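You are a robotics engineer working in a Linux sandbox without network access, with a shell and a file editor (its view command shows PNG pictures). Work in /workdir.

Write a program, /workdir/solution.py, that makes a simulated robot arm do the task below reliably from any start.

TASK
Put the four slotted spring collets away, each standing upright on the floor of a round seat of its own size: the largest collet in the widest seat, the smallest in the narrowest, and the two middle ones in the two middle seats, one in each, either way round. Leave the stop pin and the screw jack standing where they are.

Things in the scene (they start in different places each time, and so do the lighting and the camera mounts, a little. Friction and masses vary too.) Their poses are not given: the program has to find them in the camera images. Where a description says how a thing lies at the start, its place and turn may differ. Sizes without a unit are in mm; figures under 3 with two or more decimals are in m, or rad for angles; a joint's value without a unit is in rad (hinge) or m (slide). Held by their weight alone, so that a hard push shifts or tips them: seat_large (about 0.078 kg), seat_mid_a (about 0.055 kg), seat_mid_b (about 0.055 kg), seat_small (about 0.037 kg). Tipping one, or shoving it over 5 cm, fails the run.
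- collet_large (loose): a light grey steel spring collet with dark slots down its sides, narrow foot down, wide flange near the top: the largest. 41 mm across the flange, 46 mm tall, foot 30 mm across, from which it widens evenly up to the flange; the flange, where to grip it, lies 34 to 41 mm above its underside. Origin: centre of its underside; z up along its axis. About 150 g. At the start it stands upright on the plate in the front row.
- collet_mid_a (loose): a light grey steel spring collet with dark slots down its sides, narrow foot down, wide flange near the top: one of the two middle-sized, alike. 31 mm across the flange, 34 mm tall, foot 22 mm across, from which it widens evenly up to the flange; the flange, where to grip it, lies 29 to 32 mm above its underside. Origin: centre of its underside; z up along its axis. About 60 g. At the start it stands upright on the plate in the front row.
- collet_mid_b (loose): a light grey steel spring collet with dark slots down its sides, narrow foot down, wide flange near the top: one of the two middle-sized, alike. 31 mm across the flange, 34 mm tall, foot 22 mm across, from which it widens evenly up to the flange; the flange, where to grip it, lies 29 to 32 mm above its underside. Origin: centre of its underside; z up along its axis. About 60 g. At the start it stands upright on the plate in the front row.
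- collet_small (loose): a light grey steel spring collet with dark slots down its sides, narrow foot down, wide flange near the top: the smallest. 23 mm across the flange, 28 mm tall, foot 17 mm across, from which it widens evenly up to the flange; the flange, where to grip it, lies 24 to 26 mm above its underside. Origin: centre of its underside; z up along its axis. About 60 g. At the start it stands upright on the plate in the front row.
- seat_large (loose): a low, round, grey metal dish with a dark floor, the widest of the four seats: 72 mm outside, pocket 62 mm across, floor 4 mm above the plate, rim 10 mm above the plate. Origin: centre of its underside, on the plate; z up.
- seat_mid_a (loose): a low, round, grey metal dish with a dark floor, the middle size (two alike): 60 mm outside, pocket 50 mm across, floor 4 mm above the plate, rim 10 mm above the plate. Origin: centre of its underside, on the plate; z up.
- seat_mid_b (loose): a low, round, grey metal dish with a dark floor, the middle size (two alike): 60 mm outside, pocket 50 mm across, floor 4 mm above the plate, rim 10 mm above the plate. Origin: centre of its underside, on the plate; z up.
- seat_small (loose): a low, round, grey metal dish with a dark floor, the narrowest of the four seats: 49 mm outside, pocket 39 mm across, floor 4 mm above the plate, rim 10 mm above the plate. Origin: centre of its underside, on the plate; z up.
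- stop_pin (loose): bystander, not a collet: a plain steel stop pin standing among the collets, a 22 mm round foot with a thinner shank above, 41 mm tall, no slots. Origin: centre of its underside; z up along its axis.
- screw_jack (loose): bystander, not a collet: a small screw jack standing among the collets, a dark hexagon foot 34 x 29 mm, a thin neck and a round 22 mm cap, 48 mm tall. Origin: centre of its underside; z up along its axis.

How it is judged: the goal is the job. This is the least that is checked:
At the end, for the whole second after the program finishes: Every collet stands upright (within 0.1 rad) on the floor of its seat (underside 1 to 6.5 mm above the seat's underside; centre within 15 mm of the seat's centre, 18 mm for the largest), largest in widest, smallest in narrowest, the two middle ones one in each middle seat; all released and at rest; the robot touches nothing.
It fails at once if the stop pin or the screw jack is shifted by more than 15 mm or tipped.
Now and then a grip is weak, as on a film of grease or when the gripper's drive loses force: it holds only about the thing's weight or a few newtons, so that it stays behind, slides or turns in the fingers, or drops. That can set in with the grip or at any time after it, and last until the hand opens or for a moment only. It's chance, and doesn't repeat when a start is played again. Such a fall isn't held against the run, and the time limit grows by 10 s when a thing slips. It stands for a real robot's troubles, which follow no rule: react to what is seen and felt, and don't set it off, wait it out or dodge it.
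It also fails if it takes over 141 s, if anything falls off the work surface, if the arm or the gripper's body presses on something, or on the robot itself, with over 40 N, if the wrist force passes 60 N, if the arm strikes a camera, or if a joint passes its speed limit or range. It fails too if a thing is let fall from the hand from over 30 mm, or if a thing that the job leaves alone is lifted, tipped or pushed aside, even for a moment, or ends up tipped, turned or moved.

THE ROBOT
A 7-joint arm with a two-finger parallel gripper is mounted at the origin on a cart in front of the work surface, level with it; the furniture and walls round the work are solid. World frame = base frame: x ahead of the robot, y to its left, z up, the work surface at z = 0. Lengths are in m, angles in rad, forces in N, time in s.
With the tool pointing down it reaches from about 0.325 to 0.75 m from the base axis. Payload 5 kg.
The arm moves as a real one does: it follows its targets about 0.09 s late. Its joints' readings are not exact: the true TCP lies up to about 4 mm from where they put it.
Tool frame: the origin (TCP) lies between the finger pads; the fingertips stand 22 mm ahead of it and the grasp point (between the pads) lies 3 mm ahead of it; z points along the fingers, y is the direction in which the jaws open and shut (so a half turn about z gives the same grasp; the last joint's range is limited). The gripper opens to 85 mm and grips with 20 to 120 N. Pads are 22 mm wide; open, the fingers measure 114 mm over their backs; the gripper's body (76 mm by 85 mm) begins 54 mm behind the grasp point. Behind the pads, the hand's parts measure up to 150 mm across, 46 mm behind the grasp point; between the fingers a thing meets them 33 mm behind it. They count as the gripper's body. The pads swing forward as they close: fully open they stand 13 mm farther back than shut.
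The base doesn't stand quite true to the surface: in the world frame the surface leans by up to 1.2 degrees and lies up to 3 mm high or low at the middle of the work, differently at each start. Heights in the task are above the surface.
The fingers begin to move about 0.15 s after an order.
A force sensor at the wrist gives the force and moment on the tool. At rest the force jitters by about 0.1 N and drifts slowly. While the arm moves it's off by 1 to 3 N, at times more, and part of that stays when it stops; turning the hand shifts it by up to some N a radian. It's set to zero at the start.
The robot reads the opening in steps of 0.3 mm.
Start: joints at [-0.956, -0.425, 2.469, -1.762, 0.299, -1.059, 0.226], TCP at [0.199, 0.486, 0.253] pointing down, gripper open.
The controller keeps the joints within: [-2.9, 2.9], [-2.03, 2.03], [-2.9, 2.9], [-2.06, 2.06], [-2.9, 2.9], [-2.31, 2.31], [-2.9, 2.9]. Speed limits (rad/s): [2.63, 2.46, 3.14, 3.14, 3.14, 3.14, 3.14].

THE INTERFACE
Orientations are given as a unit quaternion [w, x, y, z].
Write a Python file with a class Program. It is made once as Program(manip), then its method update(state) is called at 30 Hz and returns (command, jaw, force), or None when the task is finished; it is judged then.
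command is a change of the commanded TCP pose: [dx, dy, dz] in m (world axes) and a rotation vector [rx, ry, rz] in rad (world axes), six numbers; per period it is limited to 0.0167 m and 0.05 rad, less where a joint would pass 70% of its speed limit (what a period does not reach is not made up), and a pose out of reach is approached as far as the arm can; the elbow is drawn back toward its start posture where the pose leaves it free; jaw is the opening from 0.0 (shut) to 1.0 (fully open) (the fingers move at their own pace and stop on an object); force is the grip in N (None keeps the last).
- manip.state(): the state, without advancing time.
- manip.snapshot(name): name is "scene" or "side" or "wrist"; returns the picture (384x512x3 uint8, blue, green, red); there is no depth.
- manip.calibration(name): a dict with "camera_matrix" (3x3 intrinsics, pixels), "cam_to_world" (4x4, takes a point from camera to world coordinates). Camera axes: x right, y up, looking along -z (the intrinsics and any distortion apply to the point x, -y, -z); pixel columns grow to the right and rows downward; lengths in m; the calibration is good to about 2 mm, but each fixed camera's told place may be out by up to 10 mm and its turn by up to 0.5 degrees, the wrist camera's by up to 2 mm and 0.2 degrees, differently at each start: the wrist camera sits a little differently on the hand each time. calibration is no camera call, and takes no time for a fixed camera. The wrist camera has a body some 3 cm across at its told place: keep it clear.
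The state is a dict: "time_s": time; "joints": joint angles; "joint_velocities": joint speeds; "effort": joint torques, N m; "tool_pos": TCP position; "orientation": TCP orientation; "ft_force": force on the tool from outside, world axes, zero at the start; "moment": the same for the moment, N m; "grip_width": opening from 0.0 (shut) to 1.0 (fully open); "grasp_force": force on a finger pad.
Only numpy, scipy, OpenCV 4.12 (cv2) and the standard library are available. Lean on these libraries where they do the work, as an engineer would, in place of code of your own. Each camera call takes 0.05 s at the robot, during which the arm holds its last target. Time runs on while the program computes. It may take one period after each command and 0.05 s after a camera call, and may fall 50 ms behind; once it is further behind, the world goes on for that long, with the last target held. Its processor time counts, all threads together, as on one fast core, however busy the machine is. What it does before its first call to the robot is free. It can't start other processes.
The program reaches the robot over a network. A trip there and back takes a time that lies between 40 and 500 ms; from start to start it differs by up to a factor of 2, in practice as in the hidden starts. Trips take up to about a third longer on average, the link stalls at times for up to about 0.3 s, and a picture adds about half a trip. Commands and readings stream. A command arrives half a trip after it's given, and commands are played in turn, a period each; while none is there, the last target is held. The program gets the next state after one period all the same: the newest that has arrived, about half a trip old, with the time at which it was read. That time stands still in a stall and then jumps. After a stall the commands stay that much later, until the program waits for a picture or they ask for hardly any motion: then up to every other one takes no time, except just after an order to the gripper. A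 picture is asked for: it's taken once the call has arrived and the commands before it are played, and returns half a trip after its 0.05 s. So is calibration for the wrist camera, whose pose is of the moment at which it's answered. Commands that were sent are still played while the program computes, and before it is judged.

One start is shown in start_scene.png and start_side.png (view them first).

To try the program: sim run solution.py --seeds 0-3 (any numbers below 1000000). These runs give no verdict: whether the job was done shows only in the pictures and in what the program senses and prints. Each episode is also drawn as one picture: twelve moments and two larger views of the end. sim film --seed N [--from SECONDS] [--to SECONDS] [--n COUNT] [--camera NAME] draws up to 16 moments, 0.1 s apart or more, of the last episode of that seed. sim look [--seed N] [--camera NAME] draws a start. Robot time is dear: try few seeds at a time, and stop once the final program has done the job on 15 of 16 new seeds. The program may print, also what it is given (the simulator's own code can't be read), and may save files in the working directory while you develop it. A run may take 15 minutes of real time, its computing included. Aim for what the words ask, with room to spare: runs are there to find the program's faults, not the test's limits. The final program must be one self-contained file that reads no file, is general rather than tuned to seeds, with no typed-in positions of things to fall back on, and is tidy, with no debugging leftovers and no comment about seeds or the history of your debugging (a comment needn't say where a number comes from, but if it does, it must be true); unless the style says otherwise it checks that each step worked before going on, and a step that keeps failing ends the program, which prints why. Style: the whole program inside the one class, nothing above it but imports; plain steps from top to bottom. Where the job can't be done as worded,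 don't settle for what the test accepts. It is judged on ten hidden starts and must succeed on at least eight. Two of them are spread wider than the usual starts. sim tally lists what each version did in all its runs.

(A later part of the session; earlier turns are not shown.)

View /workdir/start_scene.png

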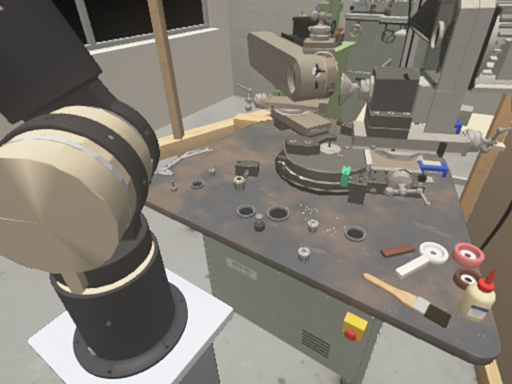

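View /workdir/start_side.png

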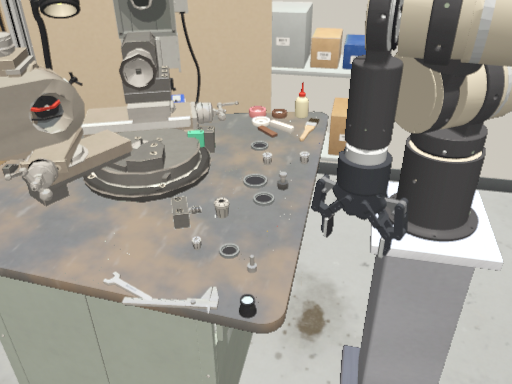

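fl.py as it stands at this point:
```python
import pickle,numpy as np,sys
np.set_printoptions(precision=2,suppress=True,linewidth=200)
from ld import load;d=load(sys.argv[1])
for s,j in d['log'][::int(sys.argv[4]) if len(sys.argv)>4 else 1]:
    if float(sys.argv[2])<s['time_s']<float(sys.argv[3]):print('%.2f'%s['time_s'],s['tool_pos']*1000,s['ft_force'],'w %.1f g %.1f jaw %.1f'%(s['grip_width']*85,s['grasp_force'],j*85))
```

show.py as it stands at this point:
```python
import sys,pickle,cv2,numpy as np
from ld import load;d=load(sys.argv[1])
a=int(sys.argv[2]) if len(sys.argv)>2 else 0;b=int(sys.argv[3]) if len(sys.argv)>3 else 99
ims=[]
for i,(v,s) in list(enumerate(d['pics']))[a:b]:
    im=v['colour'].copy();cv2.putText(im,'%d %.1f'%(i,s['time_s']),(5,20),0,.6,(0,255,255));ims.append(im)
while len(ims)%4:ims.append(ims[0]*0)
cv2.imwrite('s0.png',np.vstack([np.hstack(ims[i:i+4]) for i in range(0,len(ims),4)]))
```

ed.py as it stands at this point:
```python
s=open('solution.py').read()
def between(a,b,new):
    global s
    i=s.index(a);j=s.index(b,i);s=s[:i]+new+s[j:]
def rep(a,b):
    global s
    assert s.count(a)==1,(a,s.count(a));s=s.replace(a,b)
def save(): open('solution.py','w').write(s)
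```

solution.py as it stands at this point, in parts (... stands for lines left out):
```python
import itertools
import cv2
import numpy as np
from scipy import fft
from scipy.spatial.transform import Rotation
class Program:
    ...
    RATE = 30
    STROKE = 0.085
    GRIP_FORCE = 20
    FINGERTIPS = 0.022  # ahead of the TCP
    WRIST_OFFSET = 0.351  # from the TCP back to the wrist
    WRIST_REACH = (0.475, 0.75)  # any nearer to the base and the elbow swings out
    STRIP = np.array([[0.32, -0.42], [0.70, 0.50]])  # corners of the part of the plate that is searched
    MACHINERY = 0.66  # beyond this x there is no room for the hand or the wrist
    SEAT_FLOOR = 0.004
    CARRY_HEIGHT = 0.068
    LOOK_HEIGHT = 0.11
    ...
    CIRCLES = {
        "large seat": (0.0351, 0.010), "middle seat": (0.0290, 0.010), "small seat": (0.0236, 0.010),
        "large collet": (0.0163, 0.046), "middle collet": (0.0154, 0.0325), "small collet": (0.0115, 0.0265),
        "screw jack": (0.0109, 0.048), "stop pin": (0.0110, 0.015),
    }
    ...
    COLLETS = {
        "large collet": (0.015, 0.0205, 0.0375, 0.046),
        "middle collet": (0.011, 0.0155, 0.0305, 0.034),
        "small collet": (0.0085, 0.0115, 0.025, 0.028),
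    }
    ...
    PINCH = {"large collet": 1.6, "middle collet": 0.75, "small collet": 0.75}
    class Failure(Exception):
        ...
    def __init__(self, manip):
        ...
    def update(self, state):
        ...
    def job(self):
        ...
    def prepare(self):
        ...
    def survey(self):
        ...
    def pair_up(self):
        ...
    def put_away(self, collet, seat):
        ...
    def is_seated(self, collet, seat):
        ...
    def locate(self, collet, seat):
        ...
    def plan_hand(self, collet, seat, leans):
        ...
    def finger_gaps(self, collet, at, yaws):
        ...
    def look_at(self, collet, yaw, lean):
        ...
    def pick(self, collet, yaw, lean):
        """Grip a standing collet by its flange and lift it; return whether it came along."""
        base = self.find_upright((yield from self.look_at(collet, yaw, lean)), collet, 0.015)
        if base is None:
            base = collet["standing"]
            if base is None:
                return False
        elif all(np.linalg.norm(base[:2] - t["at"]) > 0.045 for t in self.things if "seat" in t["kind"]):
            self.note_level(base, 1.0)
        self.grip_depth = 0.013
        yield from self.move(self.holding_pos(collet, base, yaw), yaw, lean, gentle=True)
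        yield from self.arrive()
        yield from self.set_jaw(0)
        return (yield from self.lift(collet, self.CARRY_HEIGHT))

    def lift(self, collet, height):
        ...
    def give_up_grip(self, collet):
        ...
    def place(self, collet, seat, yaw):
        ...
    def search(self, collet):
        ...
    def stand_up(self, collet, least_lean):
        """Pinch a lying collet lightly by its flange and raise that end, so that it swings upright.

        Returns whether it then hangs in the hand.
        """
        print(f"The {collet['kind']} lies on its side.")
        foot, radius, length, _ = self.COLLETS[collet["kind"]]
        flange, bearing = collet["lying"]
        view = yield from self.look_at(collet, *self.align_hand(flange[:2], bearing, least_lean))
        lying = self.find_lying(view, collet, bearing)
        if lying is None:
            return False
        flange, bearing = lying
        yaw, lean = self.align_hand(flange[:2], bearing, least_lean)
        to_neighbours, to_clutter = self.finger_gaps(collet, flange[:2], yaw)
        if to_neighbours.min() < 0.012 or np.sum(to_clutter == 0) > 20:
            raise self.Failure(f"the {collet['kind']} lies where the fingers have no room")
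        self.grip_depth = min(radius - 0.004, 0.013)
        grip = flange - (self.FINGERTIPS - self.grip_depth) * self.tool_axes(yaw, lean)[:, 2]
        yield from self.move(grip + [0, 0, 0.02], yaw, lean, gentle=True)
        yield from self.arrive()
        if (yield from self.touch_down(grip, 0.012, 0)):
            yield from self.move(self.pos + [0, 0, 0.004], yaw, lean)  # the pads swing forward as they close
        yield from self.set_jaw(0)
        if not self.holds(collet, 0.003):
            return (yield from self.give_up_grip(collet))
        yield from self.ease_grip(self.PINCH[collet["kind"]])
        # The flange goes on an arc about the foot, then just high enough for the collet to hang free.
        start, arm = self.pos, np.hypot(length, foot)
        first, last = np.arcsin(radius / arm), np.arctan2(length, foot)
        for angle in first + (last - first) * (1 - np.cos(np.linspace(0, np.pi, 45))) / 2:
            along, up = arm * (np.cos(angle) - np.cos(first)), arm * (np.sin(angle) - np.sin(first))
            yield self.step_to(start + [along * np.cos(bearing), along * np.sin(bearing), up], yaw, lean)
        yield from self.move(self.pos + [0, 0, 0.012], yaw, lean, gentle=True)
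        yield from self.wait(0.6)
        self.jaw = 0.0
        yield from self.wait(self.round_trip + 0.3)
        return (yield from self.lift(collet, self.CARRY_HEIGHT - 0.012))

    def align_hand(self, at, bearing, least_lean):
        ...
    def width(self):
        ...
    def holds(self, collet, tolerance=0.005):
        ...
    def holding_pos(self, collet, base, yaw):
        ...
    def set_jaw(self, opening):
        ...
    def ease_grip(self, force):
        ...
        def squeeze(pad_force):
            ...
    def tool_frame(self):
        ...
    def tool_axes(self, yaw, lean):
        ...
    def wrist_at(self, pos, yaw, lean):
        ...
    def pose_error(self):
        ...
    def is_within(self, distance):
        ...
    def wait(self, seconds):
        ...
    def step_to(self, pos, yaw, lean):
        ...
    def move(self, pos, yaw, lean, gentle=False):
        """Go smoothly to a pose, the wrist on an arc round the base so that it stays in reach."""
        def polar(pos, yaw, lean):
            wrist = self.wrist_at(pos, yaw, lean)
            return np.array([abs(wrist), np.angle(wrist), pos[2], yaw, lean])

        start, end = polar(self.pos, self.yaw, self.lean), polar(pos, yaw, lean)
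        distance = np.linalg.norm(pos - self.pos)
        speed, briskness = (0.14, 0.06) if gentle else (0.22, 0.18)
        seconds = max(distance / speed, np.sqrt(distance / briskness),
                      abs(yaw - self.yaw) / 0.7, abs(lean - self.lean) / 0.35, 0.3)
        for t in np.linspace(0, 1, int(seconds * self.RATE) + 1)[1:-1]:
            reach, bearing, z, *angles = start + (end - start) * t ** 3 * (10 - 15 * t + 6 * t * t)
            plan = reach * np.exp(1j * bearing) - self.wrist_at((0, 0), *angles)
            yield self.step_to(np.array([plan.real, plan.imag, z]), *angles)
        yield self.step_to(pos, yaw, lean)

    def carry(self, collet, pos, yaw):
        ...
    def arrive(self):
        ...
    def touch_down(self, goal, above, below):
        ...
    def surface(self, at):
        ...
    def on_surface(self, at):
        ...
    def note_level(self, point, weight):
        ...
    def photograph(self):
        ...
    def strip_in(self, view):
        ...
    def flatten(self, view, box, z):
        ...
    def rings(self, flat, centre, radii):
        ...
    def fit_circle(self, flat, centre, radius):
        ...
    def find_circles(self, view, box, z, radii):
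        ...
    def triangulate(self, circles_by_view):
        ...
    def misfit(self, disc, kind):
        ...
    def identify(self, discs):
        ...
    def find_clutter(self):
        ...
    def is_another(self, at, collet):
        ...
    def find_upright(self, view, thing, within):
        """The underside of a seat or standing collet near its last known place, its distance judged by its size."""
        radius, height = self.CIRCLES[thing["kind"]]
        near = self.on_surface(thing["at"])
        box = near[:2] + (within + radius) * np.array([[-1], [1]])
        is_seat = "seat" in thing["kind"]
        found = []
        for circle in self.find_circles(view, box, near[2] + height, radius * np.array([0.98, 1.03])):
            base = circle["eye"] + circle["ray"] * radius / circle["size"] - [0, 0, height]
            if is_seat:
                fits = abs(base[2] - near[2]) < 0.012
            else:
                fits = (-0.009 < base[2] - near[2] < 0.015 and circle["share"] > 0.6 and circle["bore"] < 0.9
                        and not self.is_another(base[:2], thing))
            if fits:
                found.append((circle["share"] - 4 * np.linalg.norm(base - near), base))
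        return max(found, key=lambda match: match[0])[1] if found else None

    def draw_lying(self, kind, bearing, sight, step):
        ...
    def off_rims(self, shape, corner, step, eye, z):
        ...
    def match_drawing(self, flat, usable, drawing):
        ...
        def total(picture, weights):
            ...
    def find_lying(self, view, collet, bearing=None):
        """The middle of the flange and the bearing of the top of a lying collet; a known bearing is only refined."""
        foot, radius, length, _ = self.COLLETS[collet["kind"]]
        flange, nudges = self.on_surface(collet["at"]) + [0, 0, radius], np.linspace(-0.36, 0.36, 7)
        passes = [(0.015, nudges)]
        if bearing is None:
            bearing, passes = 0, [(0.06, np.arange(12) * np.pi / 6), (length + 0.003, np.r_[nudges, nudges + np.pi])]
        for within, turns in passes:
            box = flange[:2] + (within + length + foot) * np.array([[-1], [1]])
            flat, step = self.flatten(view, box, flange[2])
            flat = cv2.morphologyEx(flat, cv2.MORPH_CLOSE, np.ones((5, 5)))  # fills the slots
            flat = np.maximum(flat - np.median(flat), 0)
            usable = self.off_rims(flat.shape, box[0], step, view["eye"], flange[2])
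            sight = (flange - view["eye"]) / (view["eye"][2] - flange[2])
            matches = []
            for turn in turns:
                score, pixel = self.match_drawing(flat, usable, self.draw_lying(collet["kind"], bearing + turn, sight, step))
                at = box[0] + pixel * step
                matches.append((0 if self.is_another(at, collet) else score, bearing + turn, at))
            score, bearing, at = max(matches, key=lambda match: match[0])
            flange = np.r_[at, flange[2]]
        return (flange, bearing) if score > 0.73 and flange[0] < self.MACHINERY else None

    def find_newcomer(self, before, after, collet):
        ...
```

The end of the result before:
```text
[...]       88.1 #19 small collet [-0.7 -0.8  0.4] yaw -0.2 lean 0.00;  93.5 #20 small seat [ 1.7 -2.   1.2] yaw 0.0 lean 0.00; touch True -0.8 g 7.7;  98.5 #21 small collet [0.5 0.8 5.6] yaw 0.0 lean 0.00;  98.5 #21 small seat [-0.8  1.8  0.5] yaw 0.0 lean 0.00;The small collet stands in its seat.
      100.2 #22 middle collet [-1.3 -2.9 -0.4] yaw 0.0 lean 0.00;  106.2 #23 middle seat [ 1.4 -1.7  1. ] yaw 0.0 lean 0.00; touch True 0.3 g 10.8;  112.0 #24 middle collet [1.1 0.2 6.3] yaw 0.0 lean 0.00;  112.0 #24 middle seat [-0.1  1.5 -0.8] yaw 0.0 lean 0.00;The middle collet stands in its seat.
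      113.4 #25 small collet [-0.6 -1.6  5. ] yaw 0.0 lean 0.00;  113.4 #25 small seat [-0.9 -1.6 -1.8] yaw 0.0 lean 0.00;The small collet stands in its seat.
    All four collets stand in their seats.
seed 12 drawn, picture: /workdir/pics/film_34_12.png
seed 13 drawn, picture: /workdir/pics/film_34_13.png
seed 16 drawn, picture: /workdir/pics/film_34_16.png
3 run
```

```bash
cd /workdir; python3 fl.py 20582 33 47 8; python3 show.py 20582 8 12
```

View /workdir/s0.png

```text
33.25 [458.54 327.87  49.86] [-0.43 -0.1   0.45] w 42.9 g 0.0 jaw 43.0
33.52 [458.95 328.26  48.9 ] [-0.31 -0.02  0.21] w 42.9 g 0.0 jaw 43.0
33.78 [457.85 326.55  39.26] [ 0.35 -0.44  0.1 ] w 42.9 g 0.0 jaw 43.0
34.05 [458.41 328.32  40.92] [-0.44  0.16  0.7 ] w 42.9 g 0.0 jaw 43.0
34.32 [458.69 327.85  39.63] [-0.44  0.13  0.38] w 42.9 g 0.0 jaw 43.0
34.58 [458.67 327.76  38.86] [-0.19 -0.03  0.2 ] w 42.9 g 0.0 jaw 43.0
34.85 [459.01 327.33  37.6 ] [ 0.13 -0.17  0.39] w 42.9 g 0.0 jaw 43.0
35.12 [458.71 327.71  36.61] [-0.31  0.04  0.06] w 42.9 g 0.0 jaw 43.0
35.38 [458.63 327.56  35.26] [-0.41  0.22  0.11] w 42.9 g 0.0 jaw 43.0
35.65 [458.63 327.71  34.16] [-0.37 -0.05  0.01] w 42.9 g 0.0 jaw 43.0
35.92 [458.63 327.65  32.91] [-0.16  0.12  0.01] w 42.9 g 0.0 jaw 43.0
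36.18 [458.6  327.61  31.62] [-0.32  0.2   0.21] w 42.9 g 0.0 jaw 43.0
36.45 [458.61 327.69  30.41] [-0.25  0.4   0.47] w 42.9 g 0.0 jaw 43.0
36.72 [458.62 327.67  29.21] [-0.28  0.29  0.42] w 42.9 g 0.0 jaw 0.0
36.98 [458.92 327.84  29.14] [ 0.92 -4.92 35.7 ] w 26.2 g 17.7 jaw 0.0
37.25 [459.12 328.1   29.42] [ 0.13 -2.41 31.62] w 22.2 g 17.9 jaw 0.0
37.52 [459.13 328.1   29.43] [ 0.39 -2.56 31.59] w 22.2 g 17.9 jaw 23.2
37.78 [459.13 328.06  29.41] [ 1.52 -3.56 23.55] w 23.1 g 13.2 jaw 23.2
38.05 [459.13 328.06  29.41] [ 1.77 -3.66 23.48] w 23.1 g 13.2 jaw 23.9
38.32 [459.11 328.07  29.4 ] [ 1.23 -2.03 18.49] w 23.8 g 10.1 jaw 23.9
38.58 [459.11 328.09  29.4 ] [ 0.58 -0.3  18.62] w 23.8 g 10.0 jaw 24.5
38.85 [459.11 328.09  29.4 ] [ 0.48 -0.52 18.53] w 23.8 g 10.0 jaw 24.5
39.12 [459.07 328.16  29.38] [ 0.41  0.73 16.07] w 24.4 g 8.3 jaw 24.5
39.38 [459.07 328.15  29.38] [ 0.59  0.51 16.08] w 24.4 g 8.3 jaw 25.1
39.65 [459.01 328.21  29.36] [-0.13  1.95 14.3 ] w 25.0 g 7.4 jaw 25.1
39.92 [459.   328.21  29.37] [ 0.05  1.9  14.48] w 25.0 g 7.4 jaw 25.6
40.18 [458.99 328.2   29.36] [-1.07  2.28 13.32] w 25.3 g 6.5 jaw 25.6
40.45 [458.97 328.22  29.35] [-0.59  2.   12.91] w 25.6 g 6.5 jaw 25.6
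40.72 [458.97 328.22  29.35] [-0.65  1.98 13.1 ] w 25.6 g 6.5 jaw 26.0
40.98 [458.96 328.21  29.35] [-1.1   2.1  11.99] w 25.9 g 5.8 jaw 26.0
41.24 [458.95 328.23  29.35] [-1.13  1.86 11.92] w 25.9 g 5.9 jaw 26.4
41.52 [458.93 328.23  29.34] [-1.34  1.76 11.07] w 26.2 g 5.4 jaw 26.4
41.78 [458.94 328.23  29.34] [-1.41  2.19 10.95] w 26.2 g 5.4 jaw 26.4
42.05 [458.93 328.24  29.34] [-1.25  2.03 11.2 ] w 26.2 g 5.4 jaw 26.4
42.32 [458.39 327.43  30.05] [-0.07  0.38  0.3 ] w 26.5 g 0.0 jaw 26.4
42.58 [455.6  326.09  34.65] [-0.4   0.36  0.13] w 26.5 g 0.0 jaw 26.4
42.85 [451.44 323.56  38.85] [-0.08 -0.16  0.07] w 26.5 g 0.0 jaw 26.4
43.12 [447.76 321.5   41.44] [-0.28 -0.08  0.58] w 26.5 g 0.0 jaw 26.4
43.38 [445.55 320.22  42.49] [-0.07  0.11  0.44] w 26.5 g 0.0 jaw 26.4
43.65 [445.25 319.33  44.66] [-0.32  0.45  0.36] w 26.5 g 0.0 jaw 26.4
43.92 [445.78 322.15  56.69] [-0.03  0.35 -0.05] w 26.5 g 0.0 jaw 26.4
44.18 [445.19 319.87  54.01] [0.17 0.32 0.28] w 26.5 g 0.0 jaw 26.4
44.45 [445.35 319.56  54.  ] [-0.04  0.18  0.47] w 26.5 g 0.0 jaw 0.0
44.72 [445.44 319.87  54.51] [-0.38  0.42  0.1 ] w 9.6 g 0.0 jaw 0.0
44.98 [445.29 319.95  54.48] [-0.19  0.22 -0.02] w 0.0 g 0.0 jaw 15.0
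45.25 [445.2  319.98  54.47] [-0.22  0.2   0.27] w 2.5 g 0.0 jaw 15.0
45.52 [445.43 319.83  54.59] [-0.26 -0.    0.13] w 15.1 g 0.0 jaw 15.0
45.78 [445.49 319.76  54.61] [-0.36  0.11  0.34] w 15.1 g 0.0 jaw 15.0
46.05 [445.08 318.46  60.37] [ 0.12 -0.34 -0.48] w 15.1 g 0.0 jaw 15.0
46.32 [445.37 320.52  90.19] [-0.03 -0.39  0.6 ] w 15.1 g 0.0 jaw 15.0
46.58 [445.42 321.49 112.18] [-0.71  0.45  0.74] w 15.1 g 0.0 jaw 15.0
46.85 [444.74 318.86 113.26] [0.26 0.53 0.35] w 15.1 g 0.0 jaw 15.0
```

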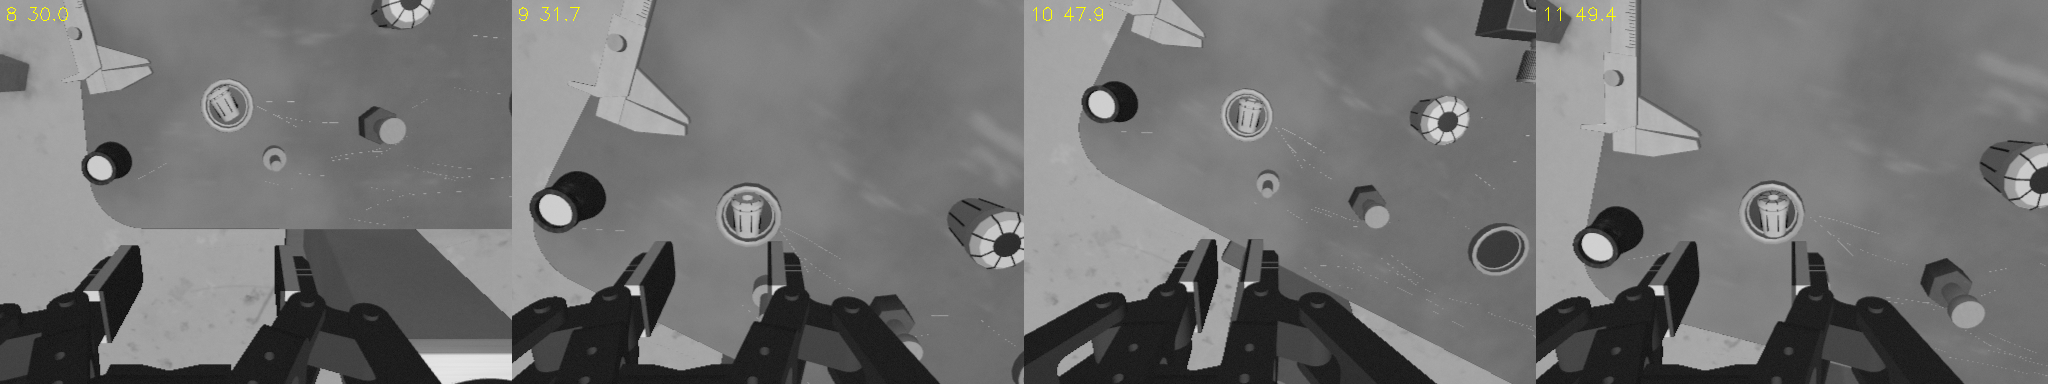

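```bash
cd /workdir; python3 - <<'E'
from ed import *
between("        if (yield from self.touch_down(grip","        yield from self.set_jaw(0)\n        if not",'''        # The pads swing forward as they close, so feel for that much room below them.
        yield from self.touch_down(grip, 0.012, 0.003)
        yield from self.move(self.pos + [0, 0, 0.0035], yaw, lean, gentle=True)
''')
rep('''        yield from self.ease_grip(self.PINCH''','''        yield from self.move(self.pos + [0, 0, 0.002], yaw, lean, gentle=True)
        yield from self.ease_grip(self.PINCH''')
rep("self.move(self.pos + [0, 0, 0.012], yaw","self.move(self.pos + [0, 0, 0.01], yaw")
rep("speed, briskness = (0.14, 0.06) if gentle else (0.22, 0.18)","speed, briskness, least = (0.14, 0.05, 0.75) if gentle else (0.22, 0.18, 0.5)")
rep("/ 0.35, 0.3)","/ 0.35, least)")
rep("score > 0.73","score > 0.69")
save()
E
python3 mkdev.py x3.py; sim run dev.py --seeds 12,14
```

```text
seed 12: ran (130.33 s, 1.25 s of it while the program computed)
  peaks (forces smoothed over 0.04 s; joint_speed as a share of its limit): {'wrist_N': 25.02, 'joint_speed': 0.42}
  printed:
    ID 75396
    9.0 trip 0.33 5 [1.3 2.9 6.3] [ 457 -250] [572 -17] [454  30] [446 322] [527 183] [490 -33] [ 455 -162] [ 552 -162] [429 185] [399 280]
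      10.8 #5 small collet [ 1.1 -1.4  2.2] yaw 0.0 lean 0.00;  24.3 #6 small collet None yaw 0.0 lean 0.00; lying (array([457.4, 328.3,  14.4]), np.float64(0.4))
    The small collet lies on its side.
     lying (array([459.7, 324.8,  14.5]), np.float64(0.4))
     touch False -3.1 g 2.8;  42.7 #8 small seat [-0.   1.8 -4. ] yaw 0.2 lean 0.00; touch True 0.5 g 9.8;  49.0 #9 small collet [-6.   4.6  0.3] yaw 0.2 lean 0.00;  49.0 #9 small seat [-2.3  2.4 -3.9] yaw 0.2 lean 0.00;The small collet stands in its seat.
      51.9 #10 middle collet [ 2.4 -3.1  1.8] yaw 0.0 lean 0.00;DUMP [560. 290.]
      66.7 #11 middle collet None yaw 0.0 lean 0.00; lying None
    Searching for the middle collet.
     newcomer None
     newcomer None
     newcomer [564.6 292. ]
      73.9 #15 middle collet None yaw 0.0 lean 0.00; lying (array([569.2, 274.2,  15.9]), np.float64(5.36))
    The middle collet lies on its side.
     lying (array([570.5, 273. ,  16. ]), np.float64(5.36))
     touch False -3.2 g 0.0;  94.4 #17 middle seat [ 2.  -2.2  2.8] yaw 0.0 lean 0.00; touch True 2.9 g 10.0;  100.0 #18 middle collet [-0.4 -0.4  8.3] yaw 0.0 lean 0.00;  100.0 #18 middle seat [0.4 2.6 2.2] yaw 0.0 lean 0.00;The middle collet stands in its seat.
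      101.4 #19 middle collet [ 0.5 -4.  -1.5] yaw 0.0 lean 0.10;  106.6 #20 middle seat [ 2.3 -3.5  1.2] yaw 0.0 lean 0.10; touch True -2.5 g 11.2;  113.7 #21 middle collet [1.5 1.8 6.4] yaw 0.0 lean 0.10;  113.7 #21 middle seat [-0.6  1.6  1.4] yaw 0.0 lean 0.10;The middle collet stands in its seat.
      115.4 #22 large collet [-0.2 -3.5 -3.8] yaw 0.0 lean 0.00;  122.4 #23 large seat [ 3.2 -1.5  0.5] yaw 0.0 lean 0.00; touch True -0.6 g 4.3;  128.9 #24 large collet [3.1 2.4 4.2] yaw 0.0 lean 0.00;  128.9 #24 large seat [1.8 1.5 0.6] yaw 0.0 lean 0.00;The large collet stands in its seat.
    All four collets stand in their seats.
seed 14: ran (134.88 s, 1.31 s of it while the program computed)
  peaks (forces smoothed over 0.04 s; joint_speed as a share of its limit): {'wrist_N': 39.16, 'joint_speed': 0.41}
  printed:
    ID 21190
    8.6 trip 0.28 5 [-1.1  2.   5.2] [ 563 -242] [475  77] [ 476 -145] [462 188] [536 230] [467 -72] [ 413 -291] [550  -5] [ 394 -219] [519 152]
      10.3 #5 middle collet [ 1.9 -2.7  3.3] yaw -0.5 lean 0.00;  22.7 #6 middle collet None yaw 0.0 lean 0.00; lying (array([ 496.7, -145.5,   15. ]), np.float64(0.12))
    The middle collet lies on its side.
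     lying (array([ 490.9, -149.4,   14.8]), np.float64(0.12))
     touch True 3.8 g 7.9;  39.6 #8 middle seat [ 4.5 -2.1  1.1] yaw -0.7 lean 0.00; touch True 4.2 g 10.5;  44.7 #9 middle collet [ 6.4 -3.   7.2] yaw -0.7 lean 0.00;  44.7 #9 middle seat [ 0.2  2.5 -4.9] yaw -0.7 lean 0.00;  46.1 #10 middle collet [-0.7 -2.6  6.2] yaw -0.4 lean 0.00;  50.6 #11 middle seat [ 0.  -2.7  1.7] yaw -0.6 lean 0.00; touch True 1.0 g 8.5;  56.5 #12 middle collet [0.4 1.8 9.4] yaw -0.6 lean 0.00;  56.5 #12 middle seat [-0.2  2.4 -5.4] yaw -0.6 lean 0.00;The middle collet stands in its seat.
      57.9 #13 middle collet [ 1.4 -3.  -0.9] yaw -0.6 lean 0.05;DUMP [460. 290.]
      71.4 #14 middle collet None yaw 0.0 lean 0.05; lying None
    Searching for the middle collet.
     newcomer None
     newcomer [458.  298.7]
      76.3 #17 middle collet None yaw 0.0 lean 0.00; lying (array([467.8, 276.8,  14.6]), np.float64(5.48))
    The middle collet lies on its side.
     lying (array([467.8, 274.9,  14.7]), np.float64(5.36))
     touch False -3.1 g 0.0;  95.8 #19 middle seat [ 1.3 -3.9 -1. ] yaw 0.0 lean 0.00; touch True 3.2 g 12.4;  101.0 #20 middle collet [-3.3  1.4  7.9] yaw 0.0 lean 0.00;  101.0 #20 middle seat [-0.8  2.9 -2.6] yaw 0.0 lean 0.00;The middle collet stands in its seat.
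      103.1 #21 small collet [ 0.9 -1.8  0.1] yaw 0.0 lean 0.00;  109.0 #22 small seat [ 1.2 -2.9 -0.2] yaw 0.0 lean 0.00; touch True -1.2 g 9.9;  115.5 #23 small collet [-0.4  2.4  9.4] yaw 0.0 lean 0.00;  115.5 #23 small seat [-1.2  2.9 -0.5] yaw 0.0 lean 0.00;The small collet stands in its seat.
      116.9 #24 large collet [-1.  -3.8 -4.8] yaw 0.5 lean 0.00;  124.1 #25 large seat [ 2.7 -0.6  0.6] yaw 0.0 lean 0.00; touch True -1.1 g 4.6;  131.0 #26 large collet [3.5 1.2 5.2] yaw 0.0 lean 0.00;  131.0 #26 large seat [ 1.4  1.  -1.8] yaw 0.0 lean 0.00;The large collet stands in its seat.
      133.5 #27 small collet [ 0.1 -1.8 11.4] yaw 0.0 lean 0.00;  133.5 #27 small seat [-0.3 -2.  -1.2] yaw 0.0 lean 0.00;The small collet stands in its seat.
    All four collets stand in their seats.
seed 12 drawn, picture: /workdir/pics/film_36_12.png
seed 14 drawn, picture: /workdir/pics/film_36_14.png
2 run
```

```bash
cd /workdir; sed -i 's/-0.009 < base\[2\] - near\[2\] < 0.015/-0.011 < base[2] - near[2] < 0.019/' solution.py; sed -n 1,300p solution.py; awk 'length>125' solution.py; python3 -m pyflakes solution.py 2>&1 | head
```

```text
import itertools

import cv2
import numpy as np
from scipy import fft
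from scipy.spatial.transform import Rotation


class Program:
    """Stands four spring collets in their seats, guided by the wrist camera.

    The steps are generators that yield one motion command per period. A hand pose is a TCP
    position, a yaw and a lean; the lean is about the jaw axis, toward the camera's side.
    """

    RATE = 30
    STROKE = 0.085
    GRIP_FORCE = 20
    FINGERTIPS = 0.022  # ahead of the TCP
    WRIST_OFFSET = 0.351  # from the TCP back to the wrist
    WRIST_REACH = (0.475, 0.75)  # any nearer to the base and the elbow swings out
    STRIP = np.array([[0.32, -0.42], [0.70, 0.50]])  # corners of the part of the plate that is searched
    MACHINERY = 0.66  # beyond this x there is no room for the hand or the wrist
    SEAT_FLOOR = 0.004
    CARRY_HEIGHT = 0.068
    LOOK_HEIGHT = 0.11
    # The bright circle by which each thing is known: its radius, and its height above the underside.
    CIRCLES = {
        "large seat": (0.0351, 0.010), "middle seat": (0.0290, 0.010), "small seat": (0.0236, 0.010),
        "large collet": (0.0163, 0.046), "middle collet": (0.0154, 0.0325), "small collet": (0.0115, 0.0265),
        "screw jack": (0.0109, 0.048), "stop pin": (0.0110, 0.015),
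    }
    # Foot radius, flange radius, height of the flange's middle, full height.
    COLLETS = {
        "large collet": (0.015, 0.0205, 0.0375, 0.046),
        "middle collet": (0.011, 0.0155, 0.0305, 0.034),
        "small collet": (0.0085, 0.0115, 0.025, 0.028),
    }
    # A pad force that bears the collet's weight but lets it swing.
    PINCH = {"large collet": 1.6, "middle collet": 0.75, "small collet": 0.75}

    class Failure(Exception):
        """The job cannot go on."""

    def __init__(self, manip):
        self.manip = manip
        self.jaw = 1.0
        self.steps = self.job()

    def update(self, state):
        self.state = state
        try:
            command = next(self.steps)
        except StopIteration:
            return None
        except self.Failure as reason:
            print(f"Stopped: {reason}.")
            return None
        return command, self.jaw, self.GRIP_FORCE

    # ------------------------------------------------------------------ the job

    def job(self):
        self.prepare()
        yield from self.survey()
        pairs = self.pair_up()
        for collet, seat in pairs:
            yield from self.put_away(collet, seat)
        for collet, seat in pairs[-2::-1]:  # a falling collet may have struck one that was already seated
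            if any(culprit is not collet and np.linalg.norm(at - seat["at"]) < 0.12 for culprit, at in self.falls):
                yield from self.locate(collet, seat)
                yield from self.put_away(collet, seat)
        print("All four collets stand in their seats.")

    def prepare(self):
        """Note the start pose and how the camera sits on the hand."""
        calibration = self.manip.calibration("wrist")
        tool = self.tool_frame()
        self.intrinsics = calibration["camera_matrix"]
        self.camera_mount = np.linalg.inv(tool) @ calibration["cam_to_world"]
        self.pos, self.yaw, self.lean = tool[:3, 3], np.arctan2(tool[1, 0], tool[0, 0]), 0.0
        self.falls = []

    def survey(self):
        """Sweep the camera along the plate, and back lower down if any of the ten things is missing."""
        self.jaw = 0.0
        self.stations, circles = [], []
        for x, z, row in ((0.515, 0.29, np.linspace(0.39, -0.27, 5)), (0.49, 0.23, np.linspace(-0.30, 0.42, 7))):
            for y in row:
                yield from self.move(np.array([x, y, z]), 0, 0)
                view = yield from self.photograph()
                self.stations.append((self.pos, view))
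                circles.append(self.find_circles(view, self.strip_in(view), 0.025,
                                                 [0.0108, 0.0118, 0.0162, 0.0228, 0.028, 0.0338]))
            missing = self.identify(self.triangulate(circles))
            if not missing:
                self.clutter = self.find_clutter()
                return
        raise self.Failure(f"cannot find the {missing}")

    def pair_up(self):
        """Give each collet a seat, by the shortest carries, and order them along the plate."""
        pairs = []
        for size in ("small", "middle", "large"):
            collets, seats = ([t for t in self.things if t["kind"] == f"{size} {what}"] for what in ("collet", "seat"))
            pairs += min((list(zip(collets, order)) for order in itertools.permutations(seats)),
                         key=lambda option: sum(np.linalg.norm(c["at"] - s["at"]) for c, s in option))
        return sorted(pairs, key=lambda pair: pair[0]["at"][1])

    def put_away(self, collet, seat):
        """Move a collet to its seat and look at the result, until it is seen standing there."""
        for tries in itertools.count():
            if self.is_seated(collet, seat):
                print(f"The {collet['kind']} stands in its seat.")
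                return
            if tries == 6:
                raise self.Failure(f"the {collet['kind']} is still not in its seat after {tries} tries")
            collet["set down"] = False
            lean, pick_yaw, _ = self.plan_hand(collet, seat, np.linspace(0, 0.4, 9))
            if collet["lying"] is None:
                held = yield from self.pick(collet, pick_yaw, lean)
            else:
                held = yield from self.stand_up(collet, lean)
            if held:
                yield from self.place(collet, seat, self.plan_hand(collet, seat, [self.lean])[2])
            yield from self.locate(collet, seat)

    def is_seated(self, collet, seat):
        """One that fell into its seat does not count: it may be leaning on the rim."""
        return (collet["set down"] and collet["standing"] is not None
                and np.linalg.norm(collet["at"] - seat["at"]) < 0.007)

    def locate(self, collet, seat):
        """Look down on a collet to see where it is and whether it stands or lies."""
        for _ in range(4):
            # Back off toward the base as far as the reach allows, to bring the camera over the collet.
            heading = np.array([np.cos(self.yaw), np.sin(self.yaw)])
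            for back in np.linspace(0.06, -0.06, 13):
                if abs(self.wrist_at(collet["at"] - back * heading, self.yaw, self.lean)) > self.WRIST_REACH[0]:
                    break
            yield from self.move(np.r_[collet["at"] - back * heading, 0.21], self.yaw, self.lean)
            view = yield from self.photograph()
            collet["standing"], collet["lying"] = self.find_upright(view, collet, 0.08), None
            if collet["standing"] is not None:
                collet["at"] = collet["standing"][:2]
                seen = self.find_upright(view, seat, 0.02) if collet["set down"] else None
                if seen is not None:
                    seat["at"] = seen[:2]
                return
            collet["lying"] = self.find_lying(view, collet)
            if collet["lying"] is not None:
                collet["at"] = collet["lying"][0][:2]
                self.falls.append((collet, collet["at"]))
                return
            yield from self.search(collet)
        raise self.Failure(f"cannot make out how the {collet['kind']} lies")

    def plan_hand(self, collet, seat, leans):
        """Choose a lean, and yaws at the collet and at the seat, that are in reach and keep the fingers clear."""
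        yaws = np.linspace(-1.5, 1.5, 31)
        places = (collet["at"], seat["at"])
        crowding = []
        for at in places:
            to_neighbours, to_clutter = self.finger_gaps(collet, at, yaws)
            crowding.append(0.7 * yaws ** 2 + (((0.04 - to_neighbours).clip(0) / 0.008) ** 2).sum(0)
                            + 0.15 * (((0.012 - to_clutter).clip(0) / 0.012) ** 2).sum(0))
        options = []
        for lean in leans:
            wrists = np.array([self.wrist_at(at, yaws, lean) for at in places])
            out_of_reach = abs(abs(wrists) - np.clip(abs(wrists), *self.WRIST_REACH))
            costs = np.array(crowding) + 2000 * out_of_reach + 500 * (wrists.real - self.MACHINERY).clip(0)
            options.append((3 * lean + costs.min(1).sum(), lean, *yaws[costs.argmin(1)]))
        return min(options)[1:]

    def finger_gaps(self, collet, at, yaws):
        """Distances from fingers opened round a collet at a place to its neighbours' axes and to the clutter."""
        neighbours = np.array([t["at"] for t in self.things if t is not collet and "seat" not in t["kind"]])
        gaps = []
        for points in (neighbours - at, self.clutter - at):
            along = abs(points @ [np.cos(yaws), np.sin(yaws)]) - 0.014
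            across = abs(abs(points @ [-np.sin(yaws), np.cos(yaws)]) - self.COLLETS[collet["kind"]][1] - 0.013) - 0.015
            gaps.append(np.hypot(along.clip(0), across.clip(0)))
        return gaps

    def look_at(self, collet, yaw, lean):
        """Hover over a collet with the fingers open wide enough for it, and take a picture."""
        self.jaw = (2 * self.COLLETS[collet["kind"]][1] + 0.02) / self.STROKE
        yield from self.move(self.on_surface(collet["at"]) + [0, 0, self.LOOK_HEIGHT], yaw, lean)
        return (yield from self.photograph())

    def pick(self, collet, yaw, lean):
        """Grip a standing collet by its flange and lift it; return whether it came along."""
        base = self.find_upright((yield from self.look_at(collet, yaw, lean)), collet, 0.015)
        if base is None:
            base = collet["standing"]
            if base is None:
                return False
        elif all(np.linalg.norm(base[:2] - t["at"]) > 0.045 for t in self.things if "seat" in t["kind"]):
            self.note_level(base, 1.0)
        self.grip_depth = 0.013
        yield from self.move(self.holding_pos(collet, base, yaw), yaw, lean, gentle=True)
        yield from self.arrive()
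        yield from self.set_jaw(0)
        return (yield from self.lift(collet, self.CARRY_HEIGHT))

    def lift(self, collet, height):
        """Raise a gripped collet; return whether it is still in the hand."""
        if not self.holds(collet):
            return (yield from self.give_up_grip(collet))
        yield from self.carry(collet, self.pos + [0, 0, height], self.yaw)
        if not self.holds(collet):
            print(f"The {collet['kind']} did not come up with the hand.")
        return self.holds(collet)

    def give_up_grip(self, collet):
        """Open the hand and draw it up after a grip that missed the flange."""
        print(f"The fingers missed the flange of the {collet['kind']}.")
        yield from self.set_jaw(self.width() + 0.015)
        yield from self.move(np.r_[self.pos[:2], self.surface(self.pos) + self.LOOK_HEIGHT], self.yaw, self.lean, gentle=True)
        return False

    def place(self, collet, seat, yaw):
        """Carry the held collet to its seat and set it down, unless it is lost on the way."""
        _, radius, flange, height = self.COLLETS[collet["kind"]]
        goal = self.holding_pos(collet, self.on_surface(seat["at"]) + [0, 0, self.SEAT_FLOOR], yaw)
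        yield from self.carry(collet, goal + [0, 0, self.CARRY_HEIGHT], yaw)
        view = yield from self.photograph()
        if self.holds(collet):
            seen = self.find_upright(view, seat, 0.03)
            if seen is not None:
                seat["at"] = seen[:2]
                self.note_level(seen, 0.7)
                goal = self.holding_pos(collet, (seen + self.on_surface(seen[:2])) / 2 + [0, 0, self.SEAT_FLOOR], yaw)
            # Pause where the fingertips would still clear the collet if it had just dropped.
            yield from self.carry(collet, goal + [0, 0, height - flange + self.grip_depth + 0.004], yaw)
            yield from self.arrive()
        if self.holds(collet):
            # An eased grip lets the collet give way in the pads when it meets the floor.
            self.jaw = (self.width() + (0.0006 if self.state["grasp_force"] > 15 else -0.0003)) / self.STROKE
            yield from self.touch_down(goal, 0.003, 0.0055)
            yield from self.set_jaw(2 * radius + 0.014)
            collet["at"], collet["set down"] = seat["at"], True
        else:
            print(f"The {collet['kind']} slipped out of the hand.")
            self.falls.append((collet, collet["at"]))
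        yield from self.move(goal + [0, 0, self.CARRY_HEIGHT], yaw, self.lean, gentle=True)

    def search(self, collet):
        """Find a lost collet by what has changed since the survey."""
        print(f"Searching for the {collet['kind']}.")
        self.jaw = 0.0
        for pos, before in sorted(self.stations[:5], key=lambda station: abs(station[1]["eye"][1] - collet["at"][1])):
            yield from self.move(pos, 0, 0)
            at = self.find_newcomer(before, (yield from self.photograph()), collet)
            if at is not None:
                collet["at"] = at
                return
        raise self.Failure(f"the {collet['kind']} is nowhere to be seen")

    def stand_up(self, collet, least_lean):
        """Pinch a lying collet lightly by its flange and raise that end, so that it swings upright.

        Returns whether it then hangs in the hand.
        """
        print(f"The {collet['kind']} lies on its side.")
        foot, radius, length, _ = self.COLLETS[collet["kind"]]
        flange, bearing = collet["lying"]
        view = yield from self.look_at(collet, *self.align_hand(flange[:2], bearing, least_lean))
        lying = self.find_lying(view, collet, bearing)
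        if lying is None:
            return False
        flange, bearing = lying
        yaw, lean = self.align_hand(flange[:2], bearing, least_lean)
        to_neighbours, to_clutter = self.finger_gaps(collet, flange[:2], yaw)
        if to_neighbours.min() < 0.012 or np.sum(to_clutter == 0) > 20:
            raise self.Failure(f"the {collet['kind']} lies where the fingers have no room")
        self.grip_depth = min(radius - 0.004, 0.013)
        grip = flange - (self.FINGERTIPS - self.grip_depth) * self.tool_axes(yaw, lean)[:, 2]
        yield from self.move(grip + [0, 0, 0.02], yaw, lean, gentle=True)
        yield from self.arrive()
        # The pads swing forward as they close, so feel for that much room below them.
        yield from self.touch_down(grip, 0.012, 0.003)
        yield from self.move(self.pos + [0, 0, 0.0035], yaw, lean, gentle=True)
        yield from self.set_jaw(0)
        if not self.holds(collet, 0.003):
            return (yield from self.give_up_grip(collet))
        yield from self.move(self.pos + [0, 0, 0.002], yaw, lean, gentle=True)
        yield from self.ease_grip(self.PINCH[collet["kind"]])
        # The flange goes on an arc about the foot, then just high enough for the collet to hang free.
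        start, arm = self.pos, np.hypot(length, foot)
        first, last = np.arcsin(radius / arm), np.arctan2(length, foot)
        for angle in first + (last - first) * (1 - np.cos(np.linspace(0, np.pi, 45))) / 2:
            along, up = arm * (np.cos(angle) - np.cos(first)), arm * (np.sin(angle) - np.sin(first))
            yield self.step_to(start + [along * np.cos(bearing), along * np.sin(bearing), up], yaw, lean)
        yield from self.move(self.pos + [0, 0, 0.01], yaw, lean, gentle=True)
        yield from self.wait(0.6)
        self.jaw = 0.0
        yield from self.wait(self.round_trip + 0.3)
        return (yield from self.lift(collet, self.CARRY_HEIGHT - 0.012))

        yield from self.move(np.r_[self.pos[:2], self.surface(self.pos) + self.LOOK_HEIGHT], self.yaw, self.lean, gentle=True)
```

```bash
cd /workdir; python3 - <<'E'
from ed import *
rep('''        yield from self.move(np.r_[self.pos[:2], self.surface(self.pos) + self.LOOK_HEIGHT], self.yaw, self.lean, gentle=True)
''','''        above = self.on_surface(self.pos[:2]) + [0, 0, self.LOOK_HEIGHT]
        yield from self.move(above, self.yaw, self.lean, gentle=True)
''')
save()
E
sim run solution.py --seeds 100-107
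```

```text
seed 100: ran (69.83 s, 0.59 s of it while the program computed)
  peaks (forces smoothed over 0.04 s; joint_speed as a share of its limit): {'wrist_N': 23.18, 'joint_speed': 0.4}
  printed:
    The middle collet stands in its seat.
    The large collet stands in its seat.
    The middle collet stands in its seat.
    The small collet stands in its seat.
    All four collets stand in their seats.
seed 101: ran (78.57 s, 0.48 s of it while the program computed)
  peaks (forces smoothed over 0.04 s; joint_speed as a share of its limit): {'wrist_N': 17.02, 'joint_speed': 0.4}
  printed:
    The small collet stands in its seat.
    The large collet stands in its seat.
    The middle collet stands in its seat.
    The middle collet stands in its seat.
    All four collets stand in their seats.
seed 102: ran (73.82 s, 0.49 s of it while the program computed)
  peaks (forces smoothed over 0.04 s; joint_speed as a share of its limit): {'wrist_N': 18.6, 'joint_speed': 0.43}
  printed:
    The middle collet stands in its seat.
    The large collet stands in its seat.
    The small collet stands in its seat.
    The middle collet stands in its seat.
    All four collets stand in their seats.
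seed 103: ran (40.08 s, 0.42 s of it while the program computed)
  peaks (forces smoothed over 0.04 s; joint_speed as a share of its limit): {'wrist_N': 17.13, 'joint_speed': 0.73}
  printed:
    The large collet stands in its seat.
    Stopped: the arm does not reach its target.
seed 104: ran (66.48 s, 0.4 s of it while the program computed)
  peaks (forces smoothed over 0.04 s; joint_speed as a share of its limit): {'wrist_N': 20.95, 'joint_speed': 0.38}
  printed:
    The middle collet stands in its seat.
    The large collet stands in its seat.
    The middle collet stands in its seat.
    The small collet stands in its seat.
    All four collets stand in their seats.
seed 105: ran (72.08 s, 0.44 s of it while the program computed)
  peaks (forces smoothed over 0.04 s; joint_speed as a share of its limit): {'wrist_N': 22.28, 'joint_speed': 0.4}
  printed:
    The small collet stands in its seat.
    The large collet stands in its seat.
    The middle collet stands in its seat.
    The middle collet stands in its seat.
    All four collets stand in their seats.
seed 106: ran (76.03 s, 0.4 s of it while the program computed)
  peaks (forces smoothed over 0.04 s; joint_speed as a share of its limit): {'wrist_N': 17.04, 'joint_speed': 0.41}
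  printed:
    The small collet stands in its seat.
    The large collet stands in its seat.
    The middle collet stands in its seat.
    The middle collet stands in its seat.
    All four collets stand in their seats.
seed 107: ran (77.03 s, 0.5 s of it while the program computed)
  peaks (forces smoothed over 0.04 s; joint_speed as a share of its limit): {'wrist_N': 17.56, 'joint_speed': 0.35}
  printed:
    The middle collet stands in its seat.
    The large collet stands in its seat.
    The middle collet did not come up with the hand.
    The middle collet stands in its seat.
    The small collet stands in its seat.
    All four collets stand in their seats.
seed 100 drawn, picture: /workdir/pics/film_44_100.png
seed 101 drawn, picture: /workdir/pics/film_44_101.png
seed 102 drawn, picture: /workdir/pics/film_44_102.png
seed 103 drawn, picture: /workdir/pics/film_44_103.png
seed 104 drawn, picture: /workdir/pics/film_44_104.png
seed 105 drawn, picture: /workdir/pics/film_44_105.png
seed 106 drawn, picture: /workdir/pics/film_44_106.png
seed 107 drawn, picture: /workdir/pics/film_44_107.png
8 run
```

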